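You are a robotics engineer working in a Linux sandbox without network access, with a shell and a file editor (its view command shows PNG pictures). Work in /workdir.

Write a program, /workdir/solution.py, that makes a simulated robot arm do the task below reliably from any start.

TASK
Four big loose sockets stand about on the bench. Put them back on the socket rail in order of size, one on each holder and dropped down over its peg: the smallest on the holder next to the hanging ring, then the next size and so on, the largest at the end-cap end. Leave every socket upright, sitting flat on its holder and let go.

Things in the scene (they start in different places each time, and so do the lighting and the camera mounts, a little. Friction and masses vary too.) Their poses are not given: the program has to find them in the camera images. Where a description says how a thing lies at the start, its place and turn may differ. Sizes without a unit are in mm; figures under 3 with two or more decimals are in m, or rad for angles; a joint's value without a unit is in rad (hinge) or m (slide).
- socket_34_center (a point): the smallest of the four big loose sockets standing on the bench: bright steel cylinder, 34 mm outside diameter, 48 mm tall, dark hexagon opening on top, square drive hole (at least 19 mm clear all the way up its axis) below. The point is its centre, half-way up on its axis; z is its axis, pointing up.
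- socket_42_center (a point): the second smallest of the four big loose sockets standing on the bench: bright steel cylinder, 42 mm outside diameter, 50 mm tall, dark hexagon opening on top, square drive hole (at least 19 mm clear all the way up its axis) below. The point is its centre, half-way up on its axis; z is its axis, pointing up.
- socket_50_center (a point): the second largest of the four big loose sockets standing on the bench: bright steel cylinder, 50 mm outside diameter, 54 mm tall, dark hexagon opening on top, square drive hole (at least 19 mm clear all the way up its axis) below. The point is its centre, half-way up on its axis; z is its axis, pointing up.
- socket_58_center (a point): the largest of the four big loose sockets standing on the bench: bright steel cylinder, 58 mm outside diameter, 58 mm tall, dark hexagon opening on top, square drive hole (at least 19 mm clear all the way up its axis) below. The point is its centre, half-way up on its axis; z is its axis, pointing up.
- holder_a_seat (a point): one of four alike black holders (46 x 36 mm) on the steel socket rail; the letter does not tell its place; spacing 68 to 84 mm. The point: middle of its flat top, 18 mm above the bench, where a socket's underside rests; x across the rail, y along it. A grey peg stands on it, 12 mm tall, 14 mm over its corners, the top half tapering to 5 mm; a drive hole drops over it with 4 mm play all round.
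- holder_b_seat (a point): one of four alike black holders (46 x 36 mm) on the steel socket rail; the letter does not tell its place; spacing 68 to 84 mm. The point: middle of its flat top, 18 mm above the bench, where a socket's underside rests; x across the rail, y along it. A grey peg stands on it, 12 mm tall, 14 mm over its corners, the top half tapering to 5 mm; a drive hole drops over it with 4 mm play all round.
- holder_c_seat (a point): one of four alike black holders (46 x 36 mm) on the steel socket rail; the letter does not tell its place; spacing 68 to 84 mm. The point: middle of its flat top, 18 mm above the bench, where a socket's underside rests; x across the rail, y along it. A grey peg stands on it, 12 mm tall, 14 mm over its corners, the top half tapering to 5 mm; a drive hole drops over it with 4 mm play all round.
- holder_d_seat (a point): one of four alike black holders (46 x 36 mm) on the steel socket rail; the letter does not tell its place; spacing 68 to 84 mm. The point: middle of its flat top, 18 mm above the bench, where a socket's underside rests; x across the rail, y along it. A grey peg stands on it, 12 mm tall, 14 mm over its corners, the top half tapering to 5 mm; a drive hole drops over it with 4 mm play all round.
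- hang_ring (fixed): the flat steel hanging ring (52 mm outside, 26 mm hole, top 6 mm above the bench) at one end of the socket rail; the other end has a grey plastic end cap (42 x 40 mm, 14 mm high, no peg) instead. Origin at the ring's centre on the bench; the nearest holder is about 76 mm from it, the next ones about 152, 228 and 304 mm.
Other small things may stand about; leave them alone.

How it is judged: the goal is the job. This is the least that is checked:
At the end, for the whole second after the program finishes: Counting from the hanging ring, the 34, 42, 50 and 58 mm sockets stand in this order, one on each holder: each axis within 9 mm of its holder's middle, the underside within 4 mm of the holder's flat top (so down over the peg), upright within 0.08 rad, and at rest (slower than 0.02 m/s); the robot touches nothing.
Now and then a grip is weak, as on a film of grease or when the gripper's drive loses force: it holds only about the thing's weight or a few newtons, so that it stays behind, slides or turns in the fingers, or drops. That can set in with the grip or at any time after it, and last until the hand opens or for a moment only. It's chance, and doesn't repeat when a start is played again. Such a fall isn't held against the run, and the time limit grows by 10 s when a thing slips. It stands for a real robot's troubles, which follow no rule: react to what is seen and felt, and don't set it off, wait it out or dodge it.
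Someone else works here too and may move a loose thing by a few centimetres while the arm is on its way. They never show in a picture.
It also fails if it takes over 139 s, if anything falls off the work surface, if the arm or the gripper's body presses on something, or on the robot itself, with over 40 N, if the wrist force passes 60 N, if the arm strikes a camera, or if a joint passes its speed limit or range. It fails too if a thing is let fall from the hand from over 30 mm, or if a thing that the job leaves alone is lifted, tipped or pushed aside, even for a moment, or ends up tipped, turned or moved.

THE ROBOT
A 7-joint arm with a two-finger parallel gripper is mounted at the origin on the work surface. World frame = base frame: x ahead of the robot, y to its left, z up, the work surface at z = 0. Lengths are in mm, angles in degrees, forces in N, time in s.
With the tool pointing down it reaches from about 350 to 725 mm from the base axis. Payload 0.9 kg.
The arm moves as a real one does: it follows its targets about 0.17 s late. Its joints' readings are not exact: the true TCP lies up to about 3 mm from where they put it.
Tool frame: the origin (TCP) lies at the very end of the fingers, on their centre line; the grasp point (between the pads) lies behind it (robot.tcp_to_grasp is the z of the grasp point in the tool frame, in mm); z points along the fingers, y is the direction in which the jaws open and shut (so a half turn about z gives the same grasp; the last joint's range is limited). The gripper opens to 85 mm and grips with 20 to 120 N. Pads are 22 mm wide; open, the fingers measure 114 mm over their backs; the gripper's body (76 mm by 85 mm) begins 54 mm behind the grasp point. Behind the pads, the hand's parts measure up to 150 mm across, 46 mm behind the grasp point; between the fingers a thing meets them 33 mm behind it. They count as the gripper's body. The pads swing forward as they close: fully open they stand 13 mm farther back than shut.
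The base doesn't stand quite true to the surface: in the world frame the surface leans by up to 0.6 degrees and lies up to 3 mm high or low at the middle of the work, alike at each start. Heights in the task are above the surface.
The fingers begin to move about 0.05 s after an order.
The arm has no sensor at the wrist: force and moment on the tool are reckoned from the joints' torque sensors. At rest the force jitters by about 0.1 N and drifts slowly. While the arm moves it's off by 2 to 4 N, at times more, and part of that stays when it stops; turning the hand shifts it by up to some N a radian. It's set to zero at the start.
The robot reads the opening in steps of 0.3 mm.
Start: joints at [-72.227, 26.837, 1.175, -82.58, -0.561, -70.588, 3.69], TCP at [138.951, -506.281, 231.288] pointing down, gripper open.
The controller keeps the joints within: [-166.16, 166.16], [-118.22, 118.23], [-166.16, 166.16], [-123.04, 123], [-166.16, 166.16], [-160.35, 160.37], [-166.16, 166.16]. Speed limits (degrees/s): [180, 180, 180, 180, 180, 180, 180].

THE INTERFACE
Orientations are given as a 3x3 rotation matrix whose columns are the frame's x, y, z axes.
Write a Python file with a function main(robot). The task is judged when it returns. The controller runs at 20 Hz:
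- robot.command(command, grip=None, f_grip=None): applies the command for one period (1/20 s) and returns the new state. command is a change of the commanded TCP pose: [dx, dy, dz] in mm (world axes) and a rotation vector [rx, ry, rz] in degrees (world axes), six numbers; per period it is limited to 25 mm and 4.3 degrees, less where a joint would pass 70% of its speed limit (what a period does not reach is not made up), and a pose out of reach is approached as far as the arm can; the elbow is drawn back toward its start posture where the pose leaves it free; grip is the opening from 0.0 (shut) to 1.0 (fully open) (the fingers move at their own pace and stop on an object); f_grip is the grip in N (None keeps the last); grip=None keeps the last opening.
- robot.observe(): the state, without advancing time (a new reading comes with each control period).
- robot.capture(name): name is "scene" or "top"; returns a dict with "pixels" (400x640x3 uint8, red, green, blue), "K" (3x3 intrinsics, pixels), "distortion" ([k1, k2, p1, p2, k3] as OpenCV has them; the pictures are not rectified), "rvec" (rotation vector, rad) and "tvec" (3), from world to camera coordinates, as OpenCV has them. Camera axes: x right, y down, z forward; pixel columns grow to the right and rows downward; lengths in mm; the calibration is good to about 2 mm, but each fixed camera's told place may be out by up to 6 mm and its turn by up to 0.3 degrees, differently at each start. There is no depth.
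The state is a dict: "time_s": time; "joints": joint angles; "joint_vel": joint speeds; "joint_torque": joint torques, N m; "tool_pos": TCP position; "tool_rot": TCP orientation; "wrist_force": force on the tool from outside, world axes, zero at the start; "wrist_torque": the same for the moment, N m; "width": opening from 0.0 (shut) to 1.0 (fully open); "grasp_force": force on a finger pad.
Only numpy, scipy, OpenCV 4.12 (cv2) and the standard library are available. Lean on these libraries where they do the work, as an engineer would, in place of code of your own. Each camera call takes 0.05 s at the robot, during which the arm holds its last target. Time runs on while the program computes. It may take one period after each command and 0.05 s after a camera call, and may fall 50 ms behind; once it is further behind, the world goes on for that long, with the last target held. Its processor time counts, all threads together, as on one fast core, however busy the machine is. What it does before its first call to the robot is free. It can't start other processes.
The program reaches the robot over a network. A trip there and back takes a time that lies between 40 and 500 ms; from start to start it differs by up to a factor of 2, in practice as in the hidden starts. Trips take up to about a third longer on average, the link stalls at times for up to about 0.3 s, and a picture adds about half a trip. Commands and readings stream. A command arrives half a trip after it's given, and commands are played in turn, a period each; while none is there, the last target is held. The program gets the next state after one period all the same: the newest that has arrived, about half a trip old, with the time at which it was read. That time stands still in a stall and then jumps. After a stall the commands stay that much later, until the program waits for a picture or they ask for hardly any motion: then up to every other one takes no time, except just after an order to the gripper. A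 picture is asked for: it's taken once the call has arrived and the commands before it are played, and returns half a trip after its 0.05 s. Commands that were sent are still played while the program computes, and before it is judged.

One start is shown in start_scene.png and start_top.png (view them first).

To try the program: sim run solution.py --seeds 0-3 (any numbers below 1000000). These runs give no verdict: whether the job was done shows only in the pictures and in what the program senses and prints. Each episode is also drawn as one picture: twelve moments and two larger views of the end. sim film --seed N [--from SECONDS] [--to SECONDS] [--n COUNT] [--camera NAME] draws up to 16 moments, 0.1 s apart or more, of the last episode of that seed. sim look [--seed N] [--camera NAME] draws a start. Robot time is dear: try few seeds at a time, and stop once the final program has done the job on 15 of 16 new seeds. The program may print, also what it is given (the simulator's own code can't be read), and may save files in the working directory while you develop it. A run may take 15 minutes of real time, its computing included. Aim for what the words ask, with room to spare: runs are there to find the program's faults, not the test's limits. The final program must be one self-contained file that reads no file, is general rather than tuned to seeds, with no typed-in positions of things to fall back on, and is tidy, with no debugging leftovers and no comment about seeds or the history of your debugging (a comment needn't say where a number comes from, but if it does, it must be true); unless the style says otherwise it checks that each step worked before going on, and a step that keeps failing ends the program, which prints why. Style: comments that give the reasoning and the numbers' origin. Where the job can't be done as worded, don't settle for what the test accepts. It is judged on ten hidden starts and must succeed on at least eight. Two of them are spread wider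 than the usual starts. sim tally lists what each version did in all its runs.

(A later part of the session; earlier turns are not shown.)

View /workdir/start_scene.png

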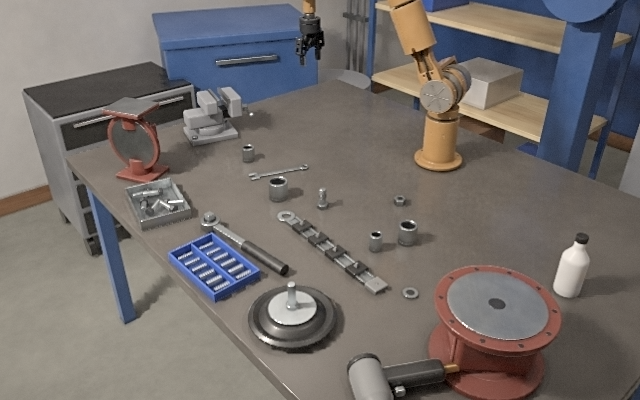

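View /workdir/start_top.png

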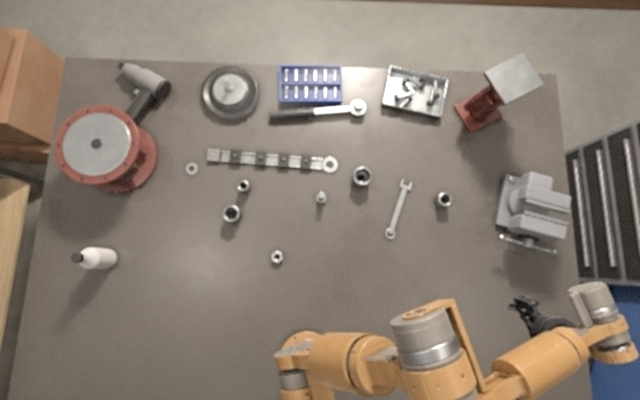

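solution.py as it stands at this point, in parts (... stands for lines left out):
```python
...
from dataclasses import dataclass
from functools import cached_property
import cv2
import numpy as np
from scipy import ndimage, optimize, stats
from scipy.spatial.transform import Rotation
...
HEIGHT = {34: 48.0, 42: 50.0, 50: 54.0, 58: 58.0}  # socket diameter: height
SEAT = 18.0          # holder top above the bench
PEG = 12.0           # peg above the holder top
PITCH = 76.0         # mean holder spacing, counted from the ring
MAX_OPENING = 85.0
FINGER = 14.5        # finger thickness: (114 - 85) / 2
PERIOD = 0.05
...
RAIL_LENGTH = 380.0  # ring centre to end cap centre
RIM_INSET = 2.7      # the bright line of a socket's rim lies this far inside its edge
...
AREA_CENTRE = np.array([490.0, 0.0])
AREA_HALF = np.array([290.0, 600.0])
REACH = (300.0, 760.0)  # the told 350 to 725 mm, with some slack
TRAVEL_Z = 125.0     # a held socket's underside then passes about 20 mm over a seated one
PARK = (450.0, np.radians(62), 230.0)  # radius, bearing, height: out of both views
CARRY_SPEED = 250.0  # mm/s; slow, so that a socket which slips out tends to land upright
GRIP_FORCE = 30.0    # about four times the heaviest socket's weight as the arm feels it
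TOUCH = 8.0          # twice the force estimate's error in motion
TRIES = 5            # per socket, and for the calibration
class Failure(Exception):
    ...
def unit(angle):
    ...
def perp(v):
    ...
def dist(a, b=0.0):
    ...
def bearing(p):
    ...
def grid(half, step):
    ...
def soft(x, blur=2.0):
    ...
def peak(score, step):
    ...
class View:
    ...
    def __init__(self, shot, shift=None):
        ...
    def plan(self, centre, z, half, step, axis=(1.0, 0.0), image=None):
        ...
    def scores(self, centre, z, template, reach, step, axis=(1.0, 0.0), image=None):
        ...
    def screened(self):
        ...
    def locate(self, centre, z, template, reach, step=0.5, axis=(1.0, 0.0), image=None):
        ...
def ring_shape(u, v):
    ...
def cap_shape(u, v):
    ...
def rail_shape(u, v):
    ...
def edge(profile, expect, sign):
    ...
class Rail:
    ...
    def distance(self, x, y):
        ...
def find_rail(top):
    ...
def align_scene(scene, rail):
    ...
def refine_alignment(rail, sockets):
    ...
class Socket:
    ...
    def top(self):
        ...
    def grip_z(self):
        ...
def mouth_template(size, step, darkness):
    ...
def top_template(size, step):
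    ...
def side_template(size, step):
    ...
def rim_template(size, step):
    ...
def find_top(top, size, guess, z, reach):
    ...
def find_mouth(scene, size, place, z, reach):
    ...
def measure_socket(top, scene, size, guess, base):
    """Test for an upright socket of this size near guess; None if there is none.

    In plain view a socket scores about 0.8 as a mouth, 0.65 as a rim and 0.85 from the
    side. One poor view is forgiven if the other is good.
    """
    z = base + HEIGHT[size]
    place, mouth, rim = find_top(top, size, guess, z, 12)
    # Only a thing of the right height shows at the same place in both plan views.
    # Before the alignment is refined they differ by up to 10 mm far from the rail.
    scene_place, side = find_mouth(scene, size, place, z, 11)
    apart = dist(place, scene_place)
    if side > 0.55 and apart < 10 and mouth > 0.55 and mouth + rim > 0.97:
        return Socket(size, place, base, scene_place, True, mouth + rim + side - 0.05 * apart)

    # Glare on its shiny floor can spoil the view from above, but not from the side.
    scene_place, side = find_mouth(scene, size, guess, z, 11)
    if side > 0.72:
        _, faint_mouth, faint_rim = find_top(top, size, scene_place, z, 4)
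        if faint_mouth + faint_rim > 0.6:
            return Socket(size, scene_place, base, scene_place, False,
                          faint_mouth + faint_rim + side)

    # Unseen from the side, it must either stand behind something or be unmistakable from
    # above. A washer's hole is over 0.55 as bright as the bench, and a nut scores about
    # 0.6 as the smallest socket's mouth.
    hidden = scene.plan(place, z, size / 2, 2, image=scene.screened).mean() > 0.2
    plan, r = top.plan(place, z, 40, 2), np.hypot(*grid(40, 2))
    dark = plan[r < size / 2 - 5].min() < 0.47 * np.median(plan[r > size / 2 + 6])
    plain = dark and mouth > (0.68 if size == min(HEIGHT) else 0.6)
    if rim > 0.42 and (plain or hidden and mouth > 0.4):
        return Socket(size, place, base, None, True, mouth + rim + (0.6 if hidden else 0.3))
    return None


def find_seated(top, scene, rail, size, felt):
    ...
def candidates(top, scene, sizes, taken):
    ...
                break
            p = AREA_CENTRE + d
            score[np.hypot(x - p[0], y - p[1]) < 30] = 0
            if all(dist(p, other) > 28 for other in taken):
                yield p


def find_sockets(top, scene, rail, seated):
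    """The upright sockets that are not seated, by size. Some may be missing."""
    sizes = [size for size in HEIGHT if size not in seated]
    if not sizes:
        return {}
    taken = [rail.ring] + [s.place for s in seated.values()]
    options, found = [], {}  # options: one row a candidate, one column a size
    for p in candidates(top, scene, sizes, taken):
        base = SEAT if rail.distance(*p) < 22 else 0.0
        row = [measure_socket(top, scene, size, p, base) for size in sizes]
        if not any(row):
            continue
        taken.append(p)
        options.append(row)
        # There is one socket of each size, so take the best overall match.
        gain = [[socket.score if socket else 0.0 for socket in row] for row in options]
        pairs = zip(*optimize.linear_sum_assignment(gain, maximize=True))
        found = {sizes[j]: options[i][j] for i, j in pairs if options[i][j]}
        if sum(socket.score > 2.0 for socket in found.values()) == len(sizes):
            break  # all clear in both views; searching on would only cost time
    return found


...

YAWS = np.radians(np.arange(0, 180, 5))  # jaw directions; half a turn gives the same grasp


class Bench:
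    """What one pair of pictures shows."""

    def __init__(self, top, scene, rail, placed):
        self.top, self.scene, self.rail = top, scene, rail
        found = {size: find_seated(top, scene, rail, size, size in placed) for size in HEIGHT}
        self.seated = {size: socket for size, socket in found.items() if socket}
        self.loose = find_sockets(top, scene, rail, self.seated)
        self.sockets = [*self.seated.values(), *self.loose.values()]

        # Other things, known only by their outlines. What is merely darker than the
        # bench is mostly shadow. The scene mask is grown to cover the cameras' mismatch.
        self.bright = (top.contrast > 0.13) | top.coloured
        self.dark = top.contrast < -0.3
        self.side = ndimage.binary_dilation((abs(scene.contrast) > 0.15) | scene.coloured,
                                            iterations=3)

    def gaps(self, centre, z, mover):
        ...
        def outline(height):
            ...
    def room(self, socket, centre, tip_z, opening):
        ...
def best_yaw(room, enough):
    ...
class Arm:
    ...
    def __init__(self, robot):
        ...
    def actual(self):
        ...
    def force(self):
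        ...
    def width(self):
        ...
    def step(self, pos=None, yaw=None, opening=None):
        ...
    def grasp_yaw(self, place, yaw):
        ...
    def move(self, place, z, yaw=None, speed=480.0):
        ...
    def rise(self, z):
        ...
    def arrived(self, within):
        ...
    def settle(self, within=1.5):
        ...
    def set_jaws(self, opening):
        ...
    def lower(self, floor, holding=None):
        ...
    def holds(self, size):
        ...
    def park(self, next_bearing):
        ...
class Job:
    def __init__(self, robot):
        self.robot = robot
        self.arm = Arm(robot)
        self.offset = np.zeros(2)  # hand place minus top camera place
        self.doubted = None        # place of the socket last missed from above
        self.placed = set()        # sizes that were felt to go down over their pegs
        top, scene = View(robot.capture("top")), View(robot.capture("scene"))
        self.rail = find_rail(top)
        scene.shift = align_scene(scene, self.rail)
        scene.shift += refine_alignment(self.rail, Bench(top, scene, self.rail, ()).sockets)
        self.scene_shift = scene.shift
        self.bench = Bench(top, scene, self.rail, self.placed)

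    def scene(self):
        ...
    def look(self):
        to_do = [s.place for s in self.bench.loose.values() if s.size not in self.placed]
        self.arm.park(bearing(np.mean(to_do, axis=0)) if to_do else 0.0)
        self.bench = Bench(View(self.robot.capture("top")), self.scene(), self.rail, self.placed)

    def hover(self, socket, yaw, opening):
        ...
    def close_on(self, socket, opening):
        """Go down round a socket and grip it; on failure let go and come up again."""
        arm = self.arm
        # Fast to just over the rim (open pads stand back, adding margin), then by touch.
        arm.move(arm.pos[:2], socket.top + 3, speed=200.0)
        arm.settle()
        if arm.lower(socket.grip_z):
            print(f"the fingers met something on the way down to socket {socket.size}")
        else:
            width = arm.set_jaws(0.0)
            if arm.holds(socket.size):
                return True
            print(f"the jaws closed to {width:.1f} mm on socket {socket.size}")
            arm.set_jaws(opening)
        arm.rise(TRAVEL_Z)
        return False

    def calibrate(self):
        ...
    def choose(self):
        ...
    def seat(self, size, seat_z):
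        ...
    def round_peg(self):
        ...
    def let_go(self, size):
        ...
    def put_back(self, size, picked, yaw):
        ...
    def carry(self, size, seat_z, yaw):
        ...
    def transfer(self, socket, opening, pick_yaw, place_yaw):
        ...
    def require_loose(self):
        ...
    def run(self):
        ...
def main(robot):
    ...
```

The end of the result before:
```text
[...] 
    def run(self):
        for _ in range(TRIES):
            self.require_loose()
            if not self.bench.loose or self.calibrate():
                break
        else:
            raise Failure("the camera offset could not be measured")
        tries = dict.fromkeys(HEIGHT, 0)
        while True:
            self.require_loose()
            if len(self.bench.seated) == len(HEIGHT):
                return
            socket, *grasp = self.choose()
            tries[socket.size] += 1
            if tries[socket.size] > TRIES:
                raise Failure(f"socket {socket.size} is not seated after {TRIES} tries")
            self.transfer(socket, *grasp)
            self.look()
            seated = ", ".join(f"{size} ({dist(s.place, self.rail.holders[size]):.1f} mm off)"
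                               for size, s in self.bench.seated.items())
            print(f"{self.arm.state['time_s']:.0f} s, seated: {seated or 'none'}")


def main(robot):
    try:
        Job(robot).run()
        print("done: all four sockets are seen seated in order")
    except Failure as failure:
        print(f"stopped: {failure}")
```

```bash
cd /workdir && sim run solution.py --seeds 2003 2>&1 | tail -30; sim run solution.py --seeds 2006 2>&1 | tail -30
```

```text
seed 2003: ran (98.42 s, 3.98 s of it while the program computed)
  peaks (forces smoothed over 0.04 s; joint_speed as a share of its limit): {'wrist_N': 25.14, 'joint_speed': 0.32}
  printed:
    camera offset [ 2.1 -3.4] mm
    37 s, seated: 50 (1.2 mm off)
    58 s, seated: 42 (2.7 mm off), 50 (1.2 mm off)
    78 s, seated: 42 (2.4 mm off), 50 (1.2 mm off), 58 (1.6 mm off)
    97 s, seated: 34 (3.9 mm off), 42 (2.5 mm off), 50 (1.2 mm off), 58 (1.7 mm off)
    done: all four sockets are seen seated in order
seed 2003 drawn, picture: /workdir/pics/film_119_2003.png
1 run
seed 2006: ran (96.53 s, 5.09 s of it while the program computed)
  peaks (forces smoothed over 0.04 s; joint_speed as a share of its limit): {'wrist_N': 21.88, 'joint_speed': 0.59}; upsets: ['socket_34 was moved 24 mm at 52.7 s']
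  printed:
    camera offset [-8.4 -0.1] mm
    36 s, seated: 42 (1.8 mm off)
    54 s, seated: 42 (1.2 mm off), 50 (1.2 mm off)
    72 s, seated: 42 (1.2 mm off), 50 (1.0 mm off), 58 (2.2 mm off)
    socket 34 is not where it was; looking again
    77 s, seated: 42 (1.4 mm off), 50 (1.0 mm off), 58 (2.2 mm off)
    95 s, seated: 34 (1.3 mm off), 42 (1.4 mm off), 50 (0.8 mm off), 58 (2.2 mm off)
    done: all four sockets are seen seated in order
seed 2006 drawn, picture: /workdir/pics/film_120_2006.png
1 run
```

```bash
cd /workdir && sim run solution.py --seeds 4000-4003 2>&1 | tail -60
```

```text
seed 4000: ran (87.27 s, 3.88 s of it while the program computed)
  peaks (forces smoothed over 0.04 s; joint_speed as a share of its limit): {'wrist_N': 27.46, 'joint_speed': 0.47}; upsets: ['socket_34 was moved 28 mm at 35.5 s']
  printed:
    camera offset [5.6 2.2] mm
    37 s, seated: 42 (2.7 mm off)
    the jaws closed to 0.0 mm on socket 34
    46 s, seated: 42 (2.7 mm off)
    the jaws closed to 0.0 mm on socket 34
    57 s, seated: 42 (2.7 mm off)
    the jaws closed to 0.0 mm on socket 34
    66 s, seated: 42 (2.7 mm off)
    the jaws closed to 0.0 mm on socket 34
    76 s, seated: 42 (2.7 mm off)
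    the jaws closed to 0.0 mm on socket 34
    85 s, seated: 42 (2.7 mm off)
    stopped: socket 34 is not seated after 5 tries
seed 4001: ran (89.51 s, 2.5 s of it while the program computed)
  peaks (forces smoothed over 0.04 s; joint_speed as a share of its limit): {'wrist_N': 27.0, 'joint_speed': 0.43}
  printed:
    camera offset [-1.5 -1.8] mm
    37 s, seated: 34 (0.6 mm off)
    55 s, seated: 34 (0.6 mm off), 58 (1.1 mm off)
    70 s, seated: 34 (0.8 mm off), 42 (1.3 mm off), 58 (1.0 mm off)
    88 s, seated: 34 (0.8 mm off), 42 (1.0 mm off), 50 (1.1 mm off), 58 (1.5 mm off)
    done: all four sockets are seen seated in order
seed 4002: ran (92.9 s, 2.63 s of it while the program computed)
  peaks (forces smoothed over 0.04 s; joint_speed as a share of its limit): {'wrist_N': 27.1, 'joint_speed': 0.41}; upsets: ['socket_34 was moved 17 mm at 19.0 s']
  printed:
    camera offset [2.3 8.1] mm
    socket 34 is not where it was; looking again
    22 s, seated: none
    39 s, seated: 34 (2.8 mm off)
    56 s, seated: 34 (3.0 mm off), 42 (1.3 mm off)
    74 s, seated: 34 (3.0 mm off), 42 (1.3 mm off), 58 (1.2 mm off)
    91 s, seated: 34 (3.0 mm off), 42 (1.2 mm off), 50 (1.1 mm off), 58 (1.2 mm off)
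    done: all four sockets are seen seated in order
seed 4003: ran (95.23 s, 1.68 s of it while the program computed)
  peaks (forces smoothed over 0.04 s; joint_speed as a share of its limit): {'wrist_N': 23.38, 'joint_speed': 0.52}
  printed:
    camera offset [10.2  2.6] mm
    36 s, seated: 34 (1.9 mm off)
    56 s, seated: 34 (1.9 mm off), 50 (1.8 mm off)
    75 s, seated: 34 (1.7 mm off), 42 (0.9 mm off), 50 (1.8 mm off)
    94 s, seated: 34 (2.0 mm off), 42 (0.9 mm off), 50 (1.3 mm off), 58 (3.6 mm off)
    done: all four sockets are seen seated in order
seed 4000 drawn, picture: /workdir/pics/film_124_4000.png
seed 4001 drawn, picture: /workdir/pics/film_124_4001.png
seed 4002 drawn, picture: /workdir/pics/film_124_4002.png
seed 4003 drawn, picture: /workdir/pics/film_124_4003.png
4 run
```

View /workdir/pics/film_124_4000.png

```bash
cd /workdir && cat wrap.txt; echo ------; cat t13.py; echo -----; cat lg.py; echo ----; cat cap.py; ls logs | tail -30
```

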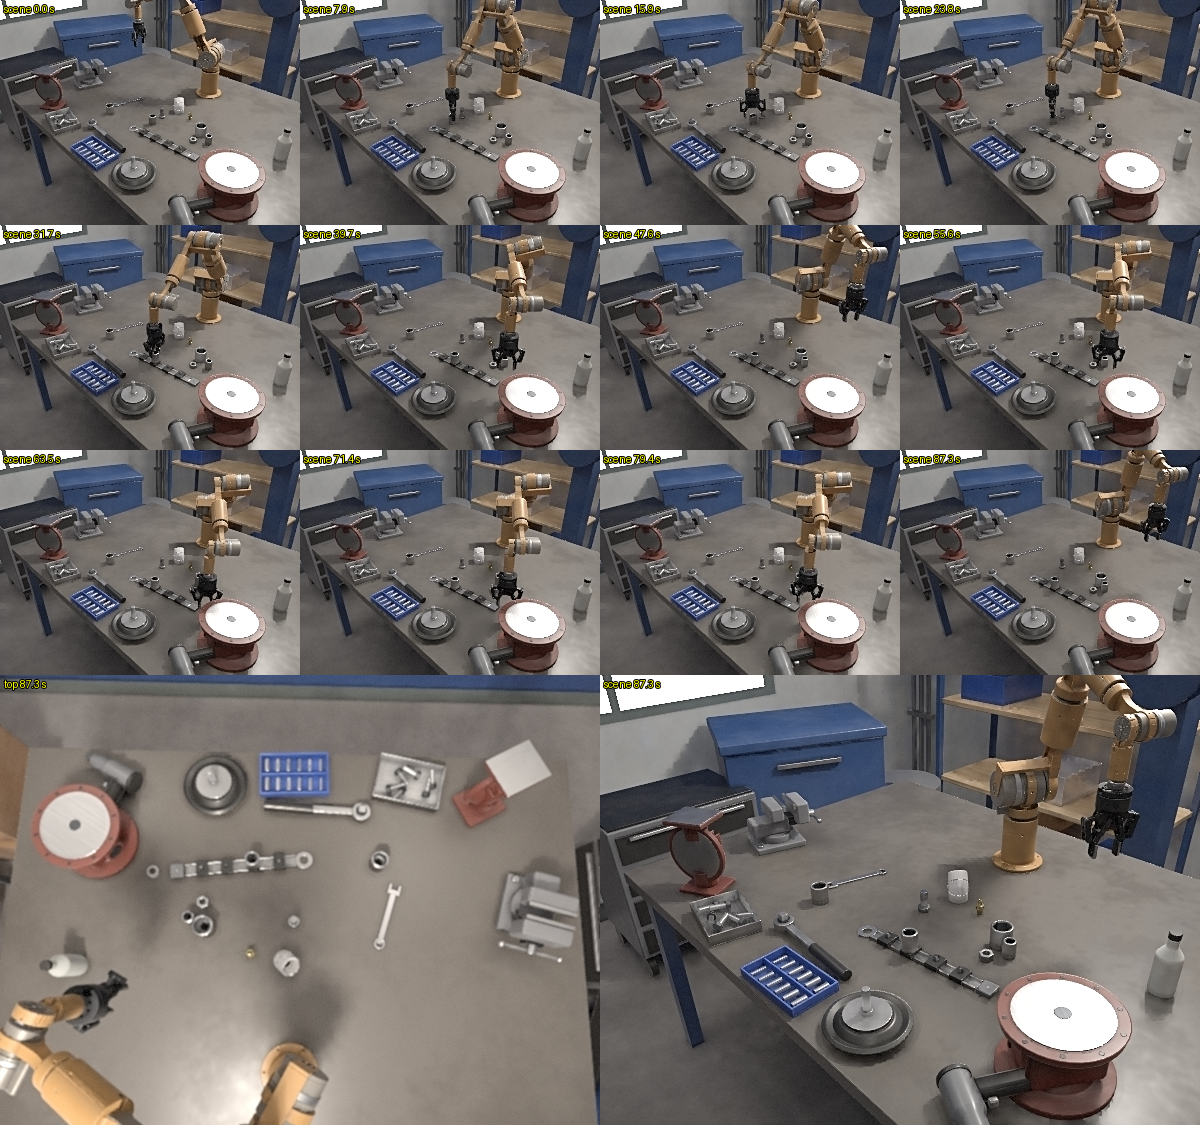

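```text


# ---- development wrapper
import pickle
_main = main
def main(robot):
    L = dict(states=[], shots=[])
    class Proxy:
        def observe(s): return robot.observe()
        def command(s, c, **k):
            st = robot.command(c, **k); L['states'].append((np.array(c), k, st)); return st
        def capture(s, n):
            r = robot.capture(n); L['shots'].append((n, robot.observe()['time_s'], r)); return r
    np.set_printoptions(precision=1, suppress=True)
    _seat, _look, _let = Job.seat, Job.look, Job.let_go
    def seat(self, size, z):
        c = self.arm.pos[:2].copy(); n = len(L['states']); f0 = self.arm.force
        r = _seat(self, size, z)
        F = np.array([s[2]['wrist_force'] for s in L['states'][n:]]) - f0
        print('  seat', size, r, 'dz %.1f' % (self.arm.actual[2] - z), 'shift', self.arm.pos[:2] - c, 'maxside %.1f maxz %.1f' % (np.hypot(F[:, 0], F[:, 1]).max(), F[:, 2].max()), 'q7 %.0f' % self.arm.state['joints'][6])
        return r
    seen = set()
    def look(self):
        _look(self)
        for k, s in self.bench.seated.items():
            if k not in seen: print('  seated', k, 'off', s.place - self.rail.holders[k], 'scene', s.scene_place - s.place, '%.2f' % s.score)
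            seen.add(k)
    Job.seat, Job.look = seat, look
    try: _main(Proxy())
    finally:
        k = int(abs(L['shots'][0][2]['tvec'][0]) * 1000); print('log', k)
        pickle.dump(L, open('/workdir/logs/%d.pkl' % k, 'wb'))
------
import pickle,glob,os,time
from solution import *
import solution
np.set_printoptions(precision=1,suppress=True,linewidth=200)
FE=np.load('feat.npy');ms=solution.measure_socket; E=[];M=[];TT=[]
for f in sorted(glob.glob('d/seed*.pkl')):
    d=pickle.load(open(f,'rb')); top,sc=View(d['top'][0]),View(d['scene'][0])
    rail=find_rail(top); s0=sc.shift=align_scene(sc,rail); S=Bench(top,sc,rail,()).sockets
    for s in S:
        if s.from_above and s.scene_place is not None:
            E.append(dist(s.place-s.scene_place-np.r_[1,s.place]@refine_alignment(rail,[o for o in S if o is not s])))
    sc.shift=s0+refine_alignment(rail,S)
    got=[]
    def m(*a):
        r=ms(*a); got.append(r); return r
    solution.measure_socket=m; t=time.time(); B=Bench(top,sc,rail,()); TT.append(time.time()-t); solution.measure_socket=ms
    false=[(r.size,r.place.round().tolist(),round(r.score,2),r.from_above,r.scene_place is not None) for r in got if r and min(dist(r.place,s.place) for s in B.sockets)>20]
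    for r in FE[(FE[:,0]==int(f[6:-4]))&(FE[:,2]==1)]:
        if r[1] not in B.loose or dist(B.loose[r[1]].place,r[3:5])>2.5: print('  WRONG',f,r[:5],B.loose.get(r[1]))
    for s in B.sockets:
        M.append(s.score-max([r.score for r in got if r and r.size!=s.size and dist(r.place,s.place)<20],default=0))
        if M[-1]<.1: print('  margin',f,s.size,M[-1])
    if len(B.loose)<4 or B.seated or false or min(s.score for s in B.sockets)<1.8 or not all(s.from_above for s in B.sockets):
        print(f,false,[(k,s.place.round().tolist(),round(s.score,2),s.from_above,s.scene_place is not None) for k,s in B.loose.items() if s.score<1.8 or not s.from_above],len(B.loose))
print('leave-one-out scene place error',np.percentile(E,[50,90,99,100]),'time',np.mean(TT))
for f in sorted(glob.glob('logs/*.pkl')):
    sh=pickle.load(open(f,'rb'))['shots']; rail=None; o=[]
    for k,(n,t,r) in enumerate(sh):
        if n!='top': continue
        top,sc=View(r),View(sh[k+1][2])
        if rail is None: rail=find_rail(top); sc.shift=align_scene(sc,rail); shift=sc.shift+refine_alignment(rail,Bench(top,sc,rail,()).sockets)
        sc.shift=shift; got=[]; solution.measure_socket=m; B=Bench(top,sc,rail,()); solution.measure_socket=ms; o.append('%d+%d'%(len(B.seated),len(B.loose))+str([(r.size,r.place.round().tolist(),round(r.score,2)) for r in got if r and min(dist(r.place,s.place) for s in B.sockets)>20] or ''))
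    print(f,*o)
-----
import pickle,numpy as np,sys
np.set_printoptions(precision=1,suppress=True,linewidth=200,floatmode='fixed',sign=' ')
L=pickle.load(open(f'logs/{sys.argv[1]}.pkl','rb')); a,b,k=map(float,sys.argv[2:5])
p=L['states'][0][2]['tool_pos'].copy()
for i,(c,kw,s) in enumerate(L['states']):
    p+=c[:3]
    if a<=s['time_s']<=b and i%k==0: print('%.2f'%s['time_s'],p,s['tool_pos']-p,s['wrist_force'],'%.1f %.1f'%(s['width']*85,s['grasp_force']),kw['grip'] or '')
print([(n[0],round(t,1)) for n,t,_ in L['shots']])
----
import numpy as np, pickle, os, time
def main(robot):
    out={n:[robot.capture(n)] for n in ['top','scene']}
    k=int(abs(out['top'][0]['tvec'][0])*1000)
    print(k)
    pickle.dump(out,open('/workdir/d/s_%d.pkl'%k,'wb'))
1079.pkl
11251.pkl
11567.pkl
1433.pkl
19356.pkl
20532.pkl
23625.pkl
2691.pkl
28013.pkl
291.pkl
39640.pkl
44833.pkl
46138.pkl
```

```bash
cd /workdir && cp solution.py sol_prev2.py && (cat solution.py wrap.txt | sed 's/^TRIES = 5 /TRIES = 1 /') > dev.py && sim run dev.py --seeds 4000 2>&1 | tail -20
```

```text
seed 4000: ran (47.69 s, 2.26 s of it while the program computed)
  peaks (forces smoothed over 0.04 s; joint_speed as a share of its limit): {'wrist_N': 25.33, 'joint_speed': 0.47}; upsets: ['socket_34 was moved 28 mm at 34.7 s']
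  printed:
    camera offset [5.3 1.8] mm
      seat 42 True dz -0.2 shift [0. 0.] maxside 5.4 maxz 24.2 q7 100
      seated 42 off [ 2.2 -1.2] scene [-1. -1.] 2.27
    36 s, seated: 42 (2.6 mm off)
    the jaws closed to 0.0 mm on socket 34
    45 s, seated: 42 (2.6 mm off)
    stopped: socket 34 is not seated after 1 tries
    log 28047
seed 4000 drawn, picture: /workdir/pics/film_125_4000.png
1 run
```

```bash
cd /workdir && cat > t30.py <<'E'
import pickle,sys
from solution import *
import solution
np.set_printoptions(precision=1,suppress=True,linewidth=200)
ms=solution.measure_socket
sh=pickle.load(open(f'logs/{sys.argv[1]}.pkl','rb'))['shots']; rail=None; ims=[]
for k,(n,t,r) in enumerate(sh):
    if n!='top': continue
    top,sc=View(r),View(sh[k+1][2])
    if rail is None: rail=find_rail(top); sc.shift=align_scene(sc,rail); shift=sc.shift+refine_alignment(rail,Bench(top,sc,rail,()).sockets)
    sc.shift=shift
    def m(top,scene,size,guess,base):
        r=ms(top,scene,size,guess,base); z=base+HEIGHT[size]
        p,mo,ri=find_top(top,size,guess,z,12); sp,si=find_mouth(scene,size,p,z,11)
        if base==0: print('   ',size,guess,p,'mouth %.2f rim %.2f side %.2f apart %.1f'%(mo,ri,si,dist(p,sp)), r and round(r.score,2))
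        return r
    solution.measure_socket=m; B=Bench(top,sc,rail,()); solution.measure_socket=ms
    print(t,[(s.size,s.place,round(s.score,2),s.from_above,s.scene_place is not None) for s in B.sockets])
    c=np.array([540.,270])
    ims.append(np.vstack([v.plan(c,50,130,.7,image=v.pixels) for v in (top,sc)]))
cv2.imwrite('o.png',np.clip(np.hstack(ims),0,255).astype(np.uint8)[...,::-1])
E
OMP_NUM_THREADS=1 python3 t30.py 28047
```

View /workdir/o.png

```text
    34 [494.   4.] [494.5   2.5] mouth 0.77 rim 0.15 side 0.67 apart 4.0 None
    42 [494.   4.] [493.5   4.2] mouth 0.78 rim 0.71 side 0.90 apart 1.0 2.34
    50 [494.   4.] [493.   9.] mouth 0.40 rim 0.33 side 0.65 apart 5.8 None
    58 [494.   4.] [482.8   4.5] mouth 0.23 rim 0.29 side 0.00 apart 11.4 None
    34 [424. 328.] [423.2 326. ] mouth 0.77 rim 0.64 side 0.83 apart 1.4 2.17
    42 [424. 328.] [420.8 328.5] mouth 0.42 rim 0.39 side 0.41 apart 3.2 None
    50 [424. 328.] [420.  332.5] mouth 0.25 rim 0.25 side 0.00 apart 13.0 None
    58 [424. 328.] [420.5 335.8] mouth 0.19 rim 0.22 side 0.00 apart 11.7 None
    34 [394. 254.] [391.5 245.5] mouth 0.68 rim 0.13 side 0.36 apart 15.6 None
    42 [394. 254.] [391.8 246.5] mouth 0.67 rim 0.31 side 0.48 apart 13.6 None
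    50 [394. 254.] [397.2 249.8] mouth 0.60 rim 0.26 side 0.75 apart 8.2 1.55
    58 [394. 254.] [393.5 254.2] mouth 0.70 rim 0.66 side 0.88 apart 0.0 2.23
    34 [550. 408.] [549. 407.] mouth 0.70 rim 0.86 side 0.00 apart 11.3 2.16
    42 [550. 408.] [547.8 405. ] mouth 0.10 rim 0.32 side 0.00 apart 12.0 None
    50 [550. 408.] [542.5 413.5] mouth 0.04 rim 0.17 side 0.00 apart 12.5 None
    58 [550. 408.] [541.5 416.5] mouth 0.07 rim 0.15 side 0.00 apart 11.4 None
    34 [ 590. -244.] [ 589.8 -244.2] mouth 0.69 rim 0.39 side 0.42 apart 10.3 None
    42 [ 590. -244.] [ 589.8 -242.5] mouth 0.40 rim 0.30 side 0.79 apart 11.2 None
    50 [ 590. -244.] [ 595.8 -247.8] mouth 0.54 rim 0.70 side 0.86 apart 1.4 2.1
    58 [ 590. -244.] [ 577.5 -234.8] mouth 0.31 rim 0.28 side 0.00 apart 13.0 None
0.1 [(42, array([493.5,   4.2]), 2.34, True, True), (34, array([423.2, 326. ]), 2.17, True, True), (58, array([393.5, 254.2]), 2.23, True, True), (50, array([ 595., -249.]), 2.1, False, True)]
    34 [424. 326.] [423.5 325.8] mouth 0.84 rim 0.64 side 0.83 apart 1.4 2.23
    42 [424. 326.] [421.5 328.2] mouth 0.48 rim 0.39 side 0.49 apart 3.6 None
    50 [424. 326.] [418.8 332.2] mouth 0.30 rim 0.27 side 0.00 apart 15.6 None
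    58 [424. 326.] [426.8 334.5] mouth 0.24 rim 0.22 side 0.00 apart 15.6 None
    34 [488.   2.] [485.5   1.5] mouth 0.76 rim 0.20 side 0.69 apart 1.4 None
    42 [488.   2.] [488.8   2.2] mouth 0.76 rim 0.68 side 0.88 apart 1.4 2.25
    50 [488.   2.] [493.8   1.8] mouth 0.37 rim 0.26 side 0.61 apart 2.2 None
    58 [488.   2.] [497.   -2.2] mouth 0.29 rim 0.23 side 0.00 apart 4.0 None
    34 [550. 408.] [549.2 406.8] mouth 0.70 rim 0.80 side 0.00 apart 11.0 2.1
    42 [550. 408.] [548.2 403.8] mouth 0.12 rim 0.30 side 0.00 apart 15.6 None
    50 [550. 408.] [544.2 414.5] mouth 0.14 rim 0.16 side 0.00 apart 12.5 None
    58 [550. 408.] [543.2 417.5] mouth 0.18 rim 0.14 side 0.00 apart 10.0 None
    34 [ 592. -242.] [ 590.5 -243.5] mouth 0.70 rim 0.40 side 0.38 apart 10.3 None
    42 [ 592. -242.] [ 590.  -241.2] mouth 0.41 rim 0.27 side 0.69 apart 11.0 None
    50 [ 592. -242.] [ 596.  -247.5] mouth 0.53 rim 0.68 side 0.83 apart 2.8 2.04
    58 [ 592. -242.] [ 579.5 -233.2] mouth 0.30 rim 0.22 side 0.52 apart 14.2 None
    34 [394. 256.] [392.  246.5] mouth 0.69 rim 0.12 side 0.34 apart 8.1 None
    42 [394. 256.] [391.5 246.8] mouth 0.68 rim 0.30 side 0.46 apart 14.2 None
    50 [394. 256.] [386.8 251.8] mouth 0.58 rim 0.25 side 0.71 apart 2.0 None
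    58 [394. 256.] [393.8 254.2] mouth 0.68 rim 0.61 side 0.86 apart 1.0 2.1
18.8583 [(34, array([423.5, 325.8]), 2.23, True, True), (42, array([488.8,   2.2]), 2.25, True, True), (50, array([ 594., -250.]), 2.04, False, True), (58, array([393.8, 254.2]), 2.1, True, True)]
    34 [420. 300.] [419.5 299.2] mouth 0.77 rim 0.52 side 0.86 apart 2.2 2.04
    50 [420. 300.] [418.5 306.2] mouth 0.26 rim 0.26 side 0.00 apart 11.0 None
    58 [420. 300.] [432.5 287.5] mouth 0.37 rim 0.12 side 0.00 apart 11.3 None
    34 [550. 408.] [549.2 406.8] mouth 0.70 rim 0.78 side 0.00 apart 11.0 2.08
    50 [550. 408.] [545.2 415.5] mouth 0.15 rim 0.15 side 0.00 apart 11.7 None
    58 [550. 408.] [545.5 418.8] mouth 0.19 rim 0.13 side 0.00 apart 11.0 None
    34 [ 592. -244.] [ 590.2 -244. ] mouth 0.70 rim 0.40 side 0.38 apart 9.4 None
    50 [ 592. -244.] [ 596.  -247.2] mouth 0.53 rim 0.67 side 0.82 apart 2.8 2.03
    58 [ 592. -244.] [ 579.5 -233.5] mouth 0.30 rim 0.23 side 0.52 apart 14.2 None
    34 [392. 248.] [392.  246.5] mouth 0.69 rim 0.12 side 0.34 apart 8.1 None
    50 [392. 248.] [395.5 254.5] mouth 0.64 rim 0.17 side 0.71 apart 6.3 None
    58 [392. 248.] [393.2 254. ] mouth 0.65 rim 0.60 side 0.86 apart 0.0 2.11
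35.9833 [(42, array([587.5, 121. ]), 2.27, True, True), (34, array([549.2, 406.8]), 2.08, True, False), (50, array([ 594., -250.]), 2.03, False, True), (58, array([393.2, 254. ]), 2.11, True, True)]
    34 [420. 300.] [419.2 299.2] mouth 0.76 rim 0.48 side 0.86 apart 2.2 1.99
    50 [420. 300.] [419.5 306.2] mouth 0.31 rim 0.24 side 0.00 apart 11.0 None
    58 [420. 300.] [432.5 287.5] mouth 0.36 rim 0.10 side 0.00 apart 11.3 None
    34 [550. 408.] [549.2 406.8] mouth 0.70 rim 0.77 side 0.00 apart 11.0 2.07
    50 [550. 408.] [546.2 415.5] mouth 0.17 rim 0.15 side 0.00 apart 11.7 None
    58 [550. 408.] [546.8 419. ] mouth 0.21 rim 0.14 side 0.00 apart 11.0 None
    34 [ 592. -242.] [ 590.5 -243.8] mouth 0.70 rim 0.40 side 0.38 apart 10.8 None
    50 [ 592. -242.] [ 596.  -247.2] mouth 0.53 rim 0.67 side 0.82 apart 2.2 2.03
    58 [ 592. -242.] [ 579.5 -233.2] mouth 0.30 rim 0.22 side 0.52 apart 14.2 None
    34 [392. 248.] [392.  246.5] mouth 0.69 rim 0.13 side 0.34 apart 8.1 None
    50 [392. 248.] [395.5 255. ] mouth 0.65 rim 0.17 side 0.71 apart 6.7 None
    58 [392. 248.] [393.5 254. ] mouth 0.66 rim 0.59 side 0.86 apart 0.0 2.11
45.7833 [(42, array([587.5, 121. ]), 2.3, True, True), (34, array([549.2, 406.8]), 2.07, True, False), (50, array([ 594., -250.]), 2.03, False, True), (58, array([393.5, 254. ]), 2.11, True, True)]
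```

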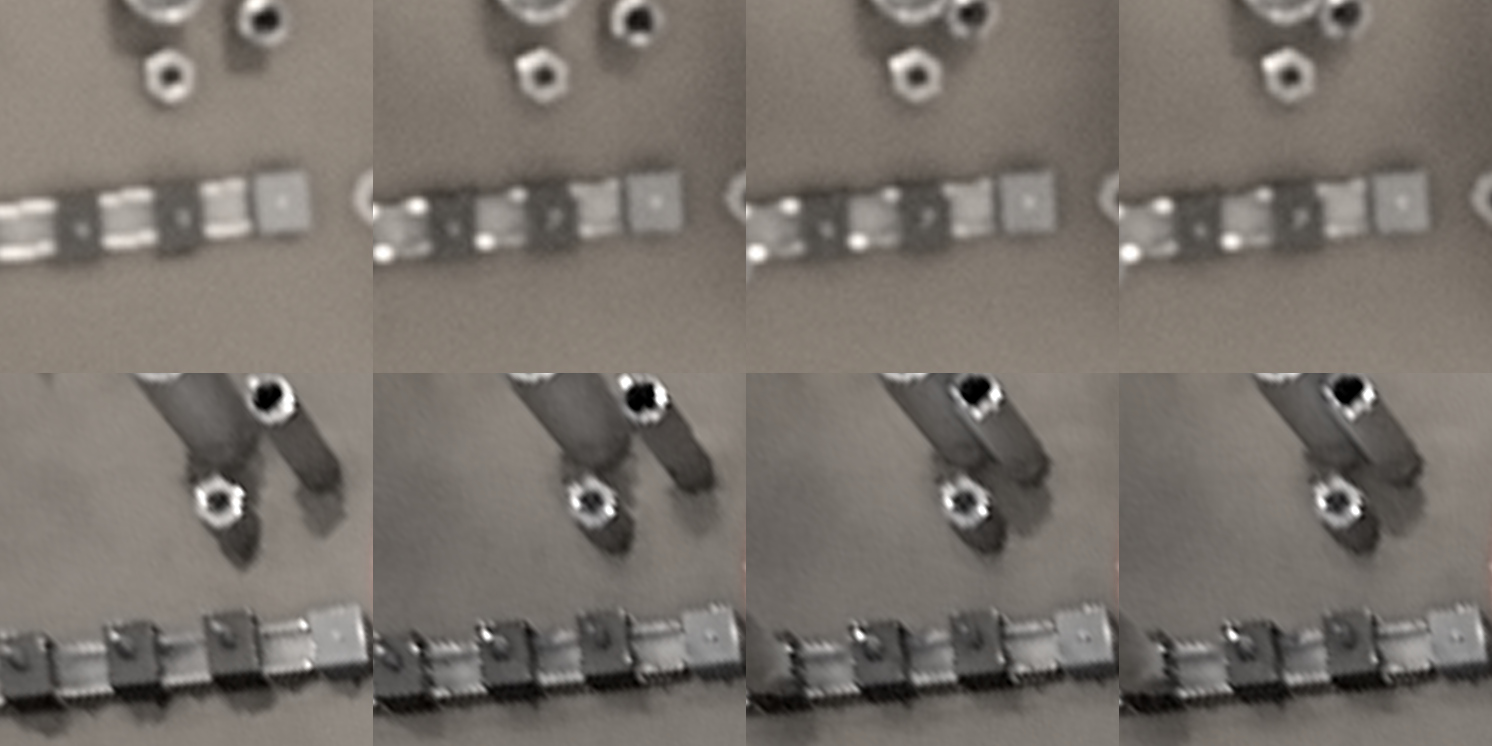

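```bash
cd /workdir && python3 - <<'E'
s=open('solution.py').read()
def rep(a,b):
    global s
    assert s.count(a)==1,(a,s.count(a)); s=s.replace(a,b)
rep("""    # above. A washer's hole is over 0.55 as bright as the bench, and a nut scores about
    # 0.6 as the smallest socket's mouth.
""","""    # above. A washer's hole is over 0.55 as bright as the bench, and a nut scores about
    # 0.6 as the smallest socket's mouth. Behind something, either may still pass, so it
    # is scored below a socket that both cameras see (about 2.2).
""")
rep("mouth + rim + (0.6 if hidden else 0.3))","mouth + rim + (0.3 if dark else -0.2))")
rep('''def find_sockets(top, scene, rail, seated):
    """The upright sockets that are not seated, by size. Some may be missing."""
''','''def find_sockets(top, scene, rail, seated, decoys):
    """The upright sockets that are not seated, by size. Some may be missing.

    decoys: places of things that looked like a socket but proved not to be one.
    """
''')
rep("""    for p in candidates(top, scene, sizes, taken):
""","""    for p in candidates(top, scene, sizes, taken):
        if any(dist(p, decoy) < 10 for decoy in decoys):
            continue
""")
rep("def __init__(self, top, scene, rail, placed):","def __init__(self, top, scene, rail, placed=(), decoys=()):")
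rep("find_sockets(top, scene, rail, self.seated)","find_sockets(top, scene, rail, self.seated, decoys)")
rep("""        top, scene = View(robot.capture("top")), View(robot.capture("scene"))
""","""        self.decoys = []           # places where the jaws found no socket after all
        top, scene = View(robot.capture("top")), View(robot.capture("scene"))
""")
rep("Bench(top, scene, self.rail, ()).sockets","Bench(top, scene, self.rail).sockets")
rep("""        self.bench = Bench(top, scene, self.rail, self.placed)
""","""        self.bench = Bench(top, scene, self.rail)
""")
rep("""        self.bench = Bench(View(self.robot.capture("top")), self.scene(), self.rail, self.placed)
""","""        top, scene = View(self.robot.capture("top")), self.scene()
        self.bench = Bench(top, scene, self.rail, self.placed, self.decoys)
""")
rep("""            print(f"the jaws closed to {width:.1f} mm on socket {socket.size}")
""","""            print(f"the jaws closed to {width:.1f} mm on socket {socket.size}")
            if width < 5:  # on nothing: the thing there lies below the fingertips
                self.decoys.append(socket.place)
""")
open('solution.py','w').write(s)
E
OMP_NUM_THREADS=1 python3 t13.py
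```

```text
d/seed00.pkl [] [(34, [544.0, 448.0], 1.8, True, False)] 4
d/seed1005.pkl [] [(58, [598.0, 374.0], 1.65, False, True)] 4
d/seed1006.pkl [] [(58, [447.0, -342.0], 1.84, False, True)] 4
d/seed103.pkl [] [(34, [437.0, -256.0], 1.52, True, False)] 4
d/seed113.pkl [] [(34, [555.0, 427.0], 1.76, True, False)] 4
d/seed119.pkl [] [(42, [476.0, 459.0], 1.7, True, False)] 4
  margin d/seed2003.pkl 58 -0.1596924066543579
d/seed2003.pkl [] [(58, [450.0, 451.0], 1.42, True, False)] 4
d/seed3072.pkl [] [(50, [506.0, 468.0], 1.5, True, False)] 4
d/seed3076.pkl [] [(58, [434.0, 256.0], 1.82, False, True)] 4
d/seed3230.pkl [] [(58, [500.0, 438.0], 1.77, True, True)] 4
d/seed3233.pkl [] [(58, [526.0, 449.0], 1.34, True, False)] 4
d/seed3259.pkl [] [(42, [516.0, 456.0], 1.02, True, False)] 4
leave-one-out scene place error [1.1 2.4 4.3 7.7] time 0.7386262796141885
logs/1079.pkl 0+4 0+4 1+3 2+2 3+1 4+0
logs/11251.pkl 0+4 0+4 0+4 1+3 1+3 1+3 2+2 3+1 4+0
logs/11567.pkl 0+4 0+4 1+3 2+2 2+2 3+1 4+0
logs/1433.pkl 0+4 0+4 1+3 2+2 3+1 4+0
logs/19356.pkl 0+4 0+4 0+4 0+4 0+3 0+2 1+1 2+0 2+0 2+0
logs/20532.pkl 0+4 0+4 1+3 2+2 3+1 4+0
logs/23625.pkl 0+4 0+4 1+3 2+2 2+2 3+1 3+1 4+0
logs/2691.pkl 0+4 0+4 1+3 2+2 3+1 4+0
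logs/28013.pkl 0+4 0+4 0+4 0+4 1+3 2+2 2+2 3+1 4+0
logs/28047.pkl 0+4[(34, [549.0, 407.0], 1.36)] 0+4[(34, [549.0, 407.0], 1.3)] 1+3[(34, [549.0, 407.0], 1.28)] 1+3[(34, [549.0, 407.0], 1.27)]
logs/291.pkl 0+4 0+4 0+4 1+3 2+2 3+1 4+0
logs/39640.pkl 0+4 0+4 1+3 2+2 3+1 4+0
logs/44833.pkl 0+4 0+4 1+3 2+2 3+1 4+0
logs/46138.pkl 0+4 0+4 1+3 1+3 2+2 3+1 4+0
```

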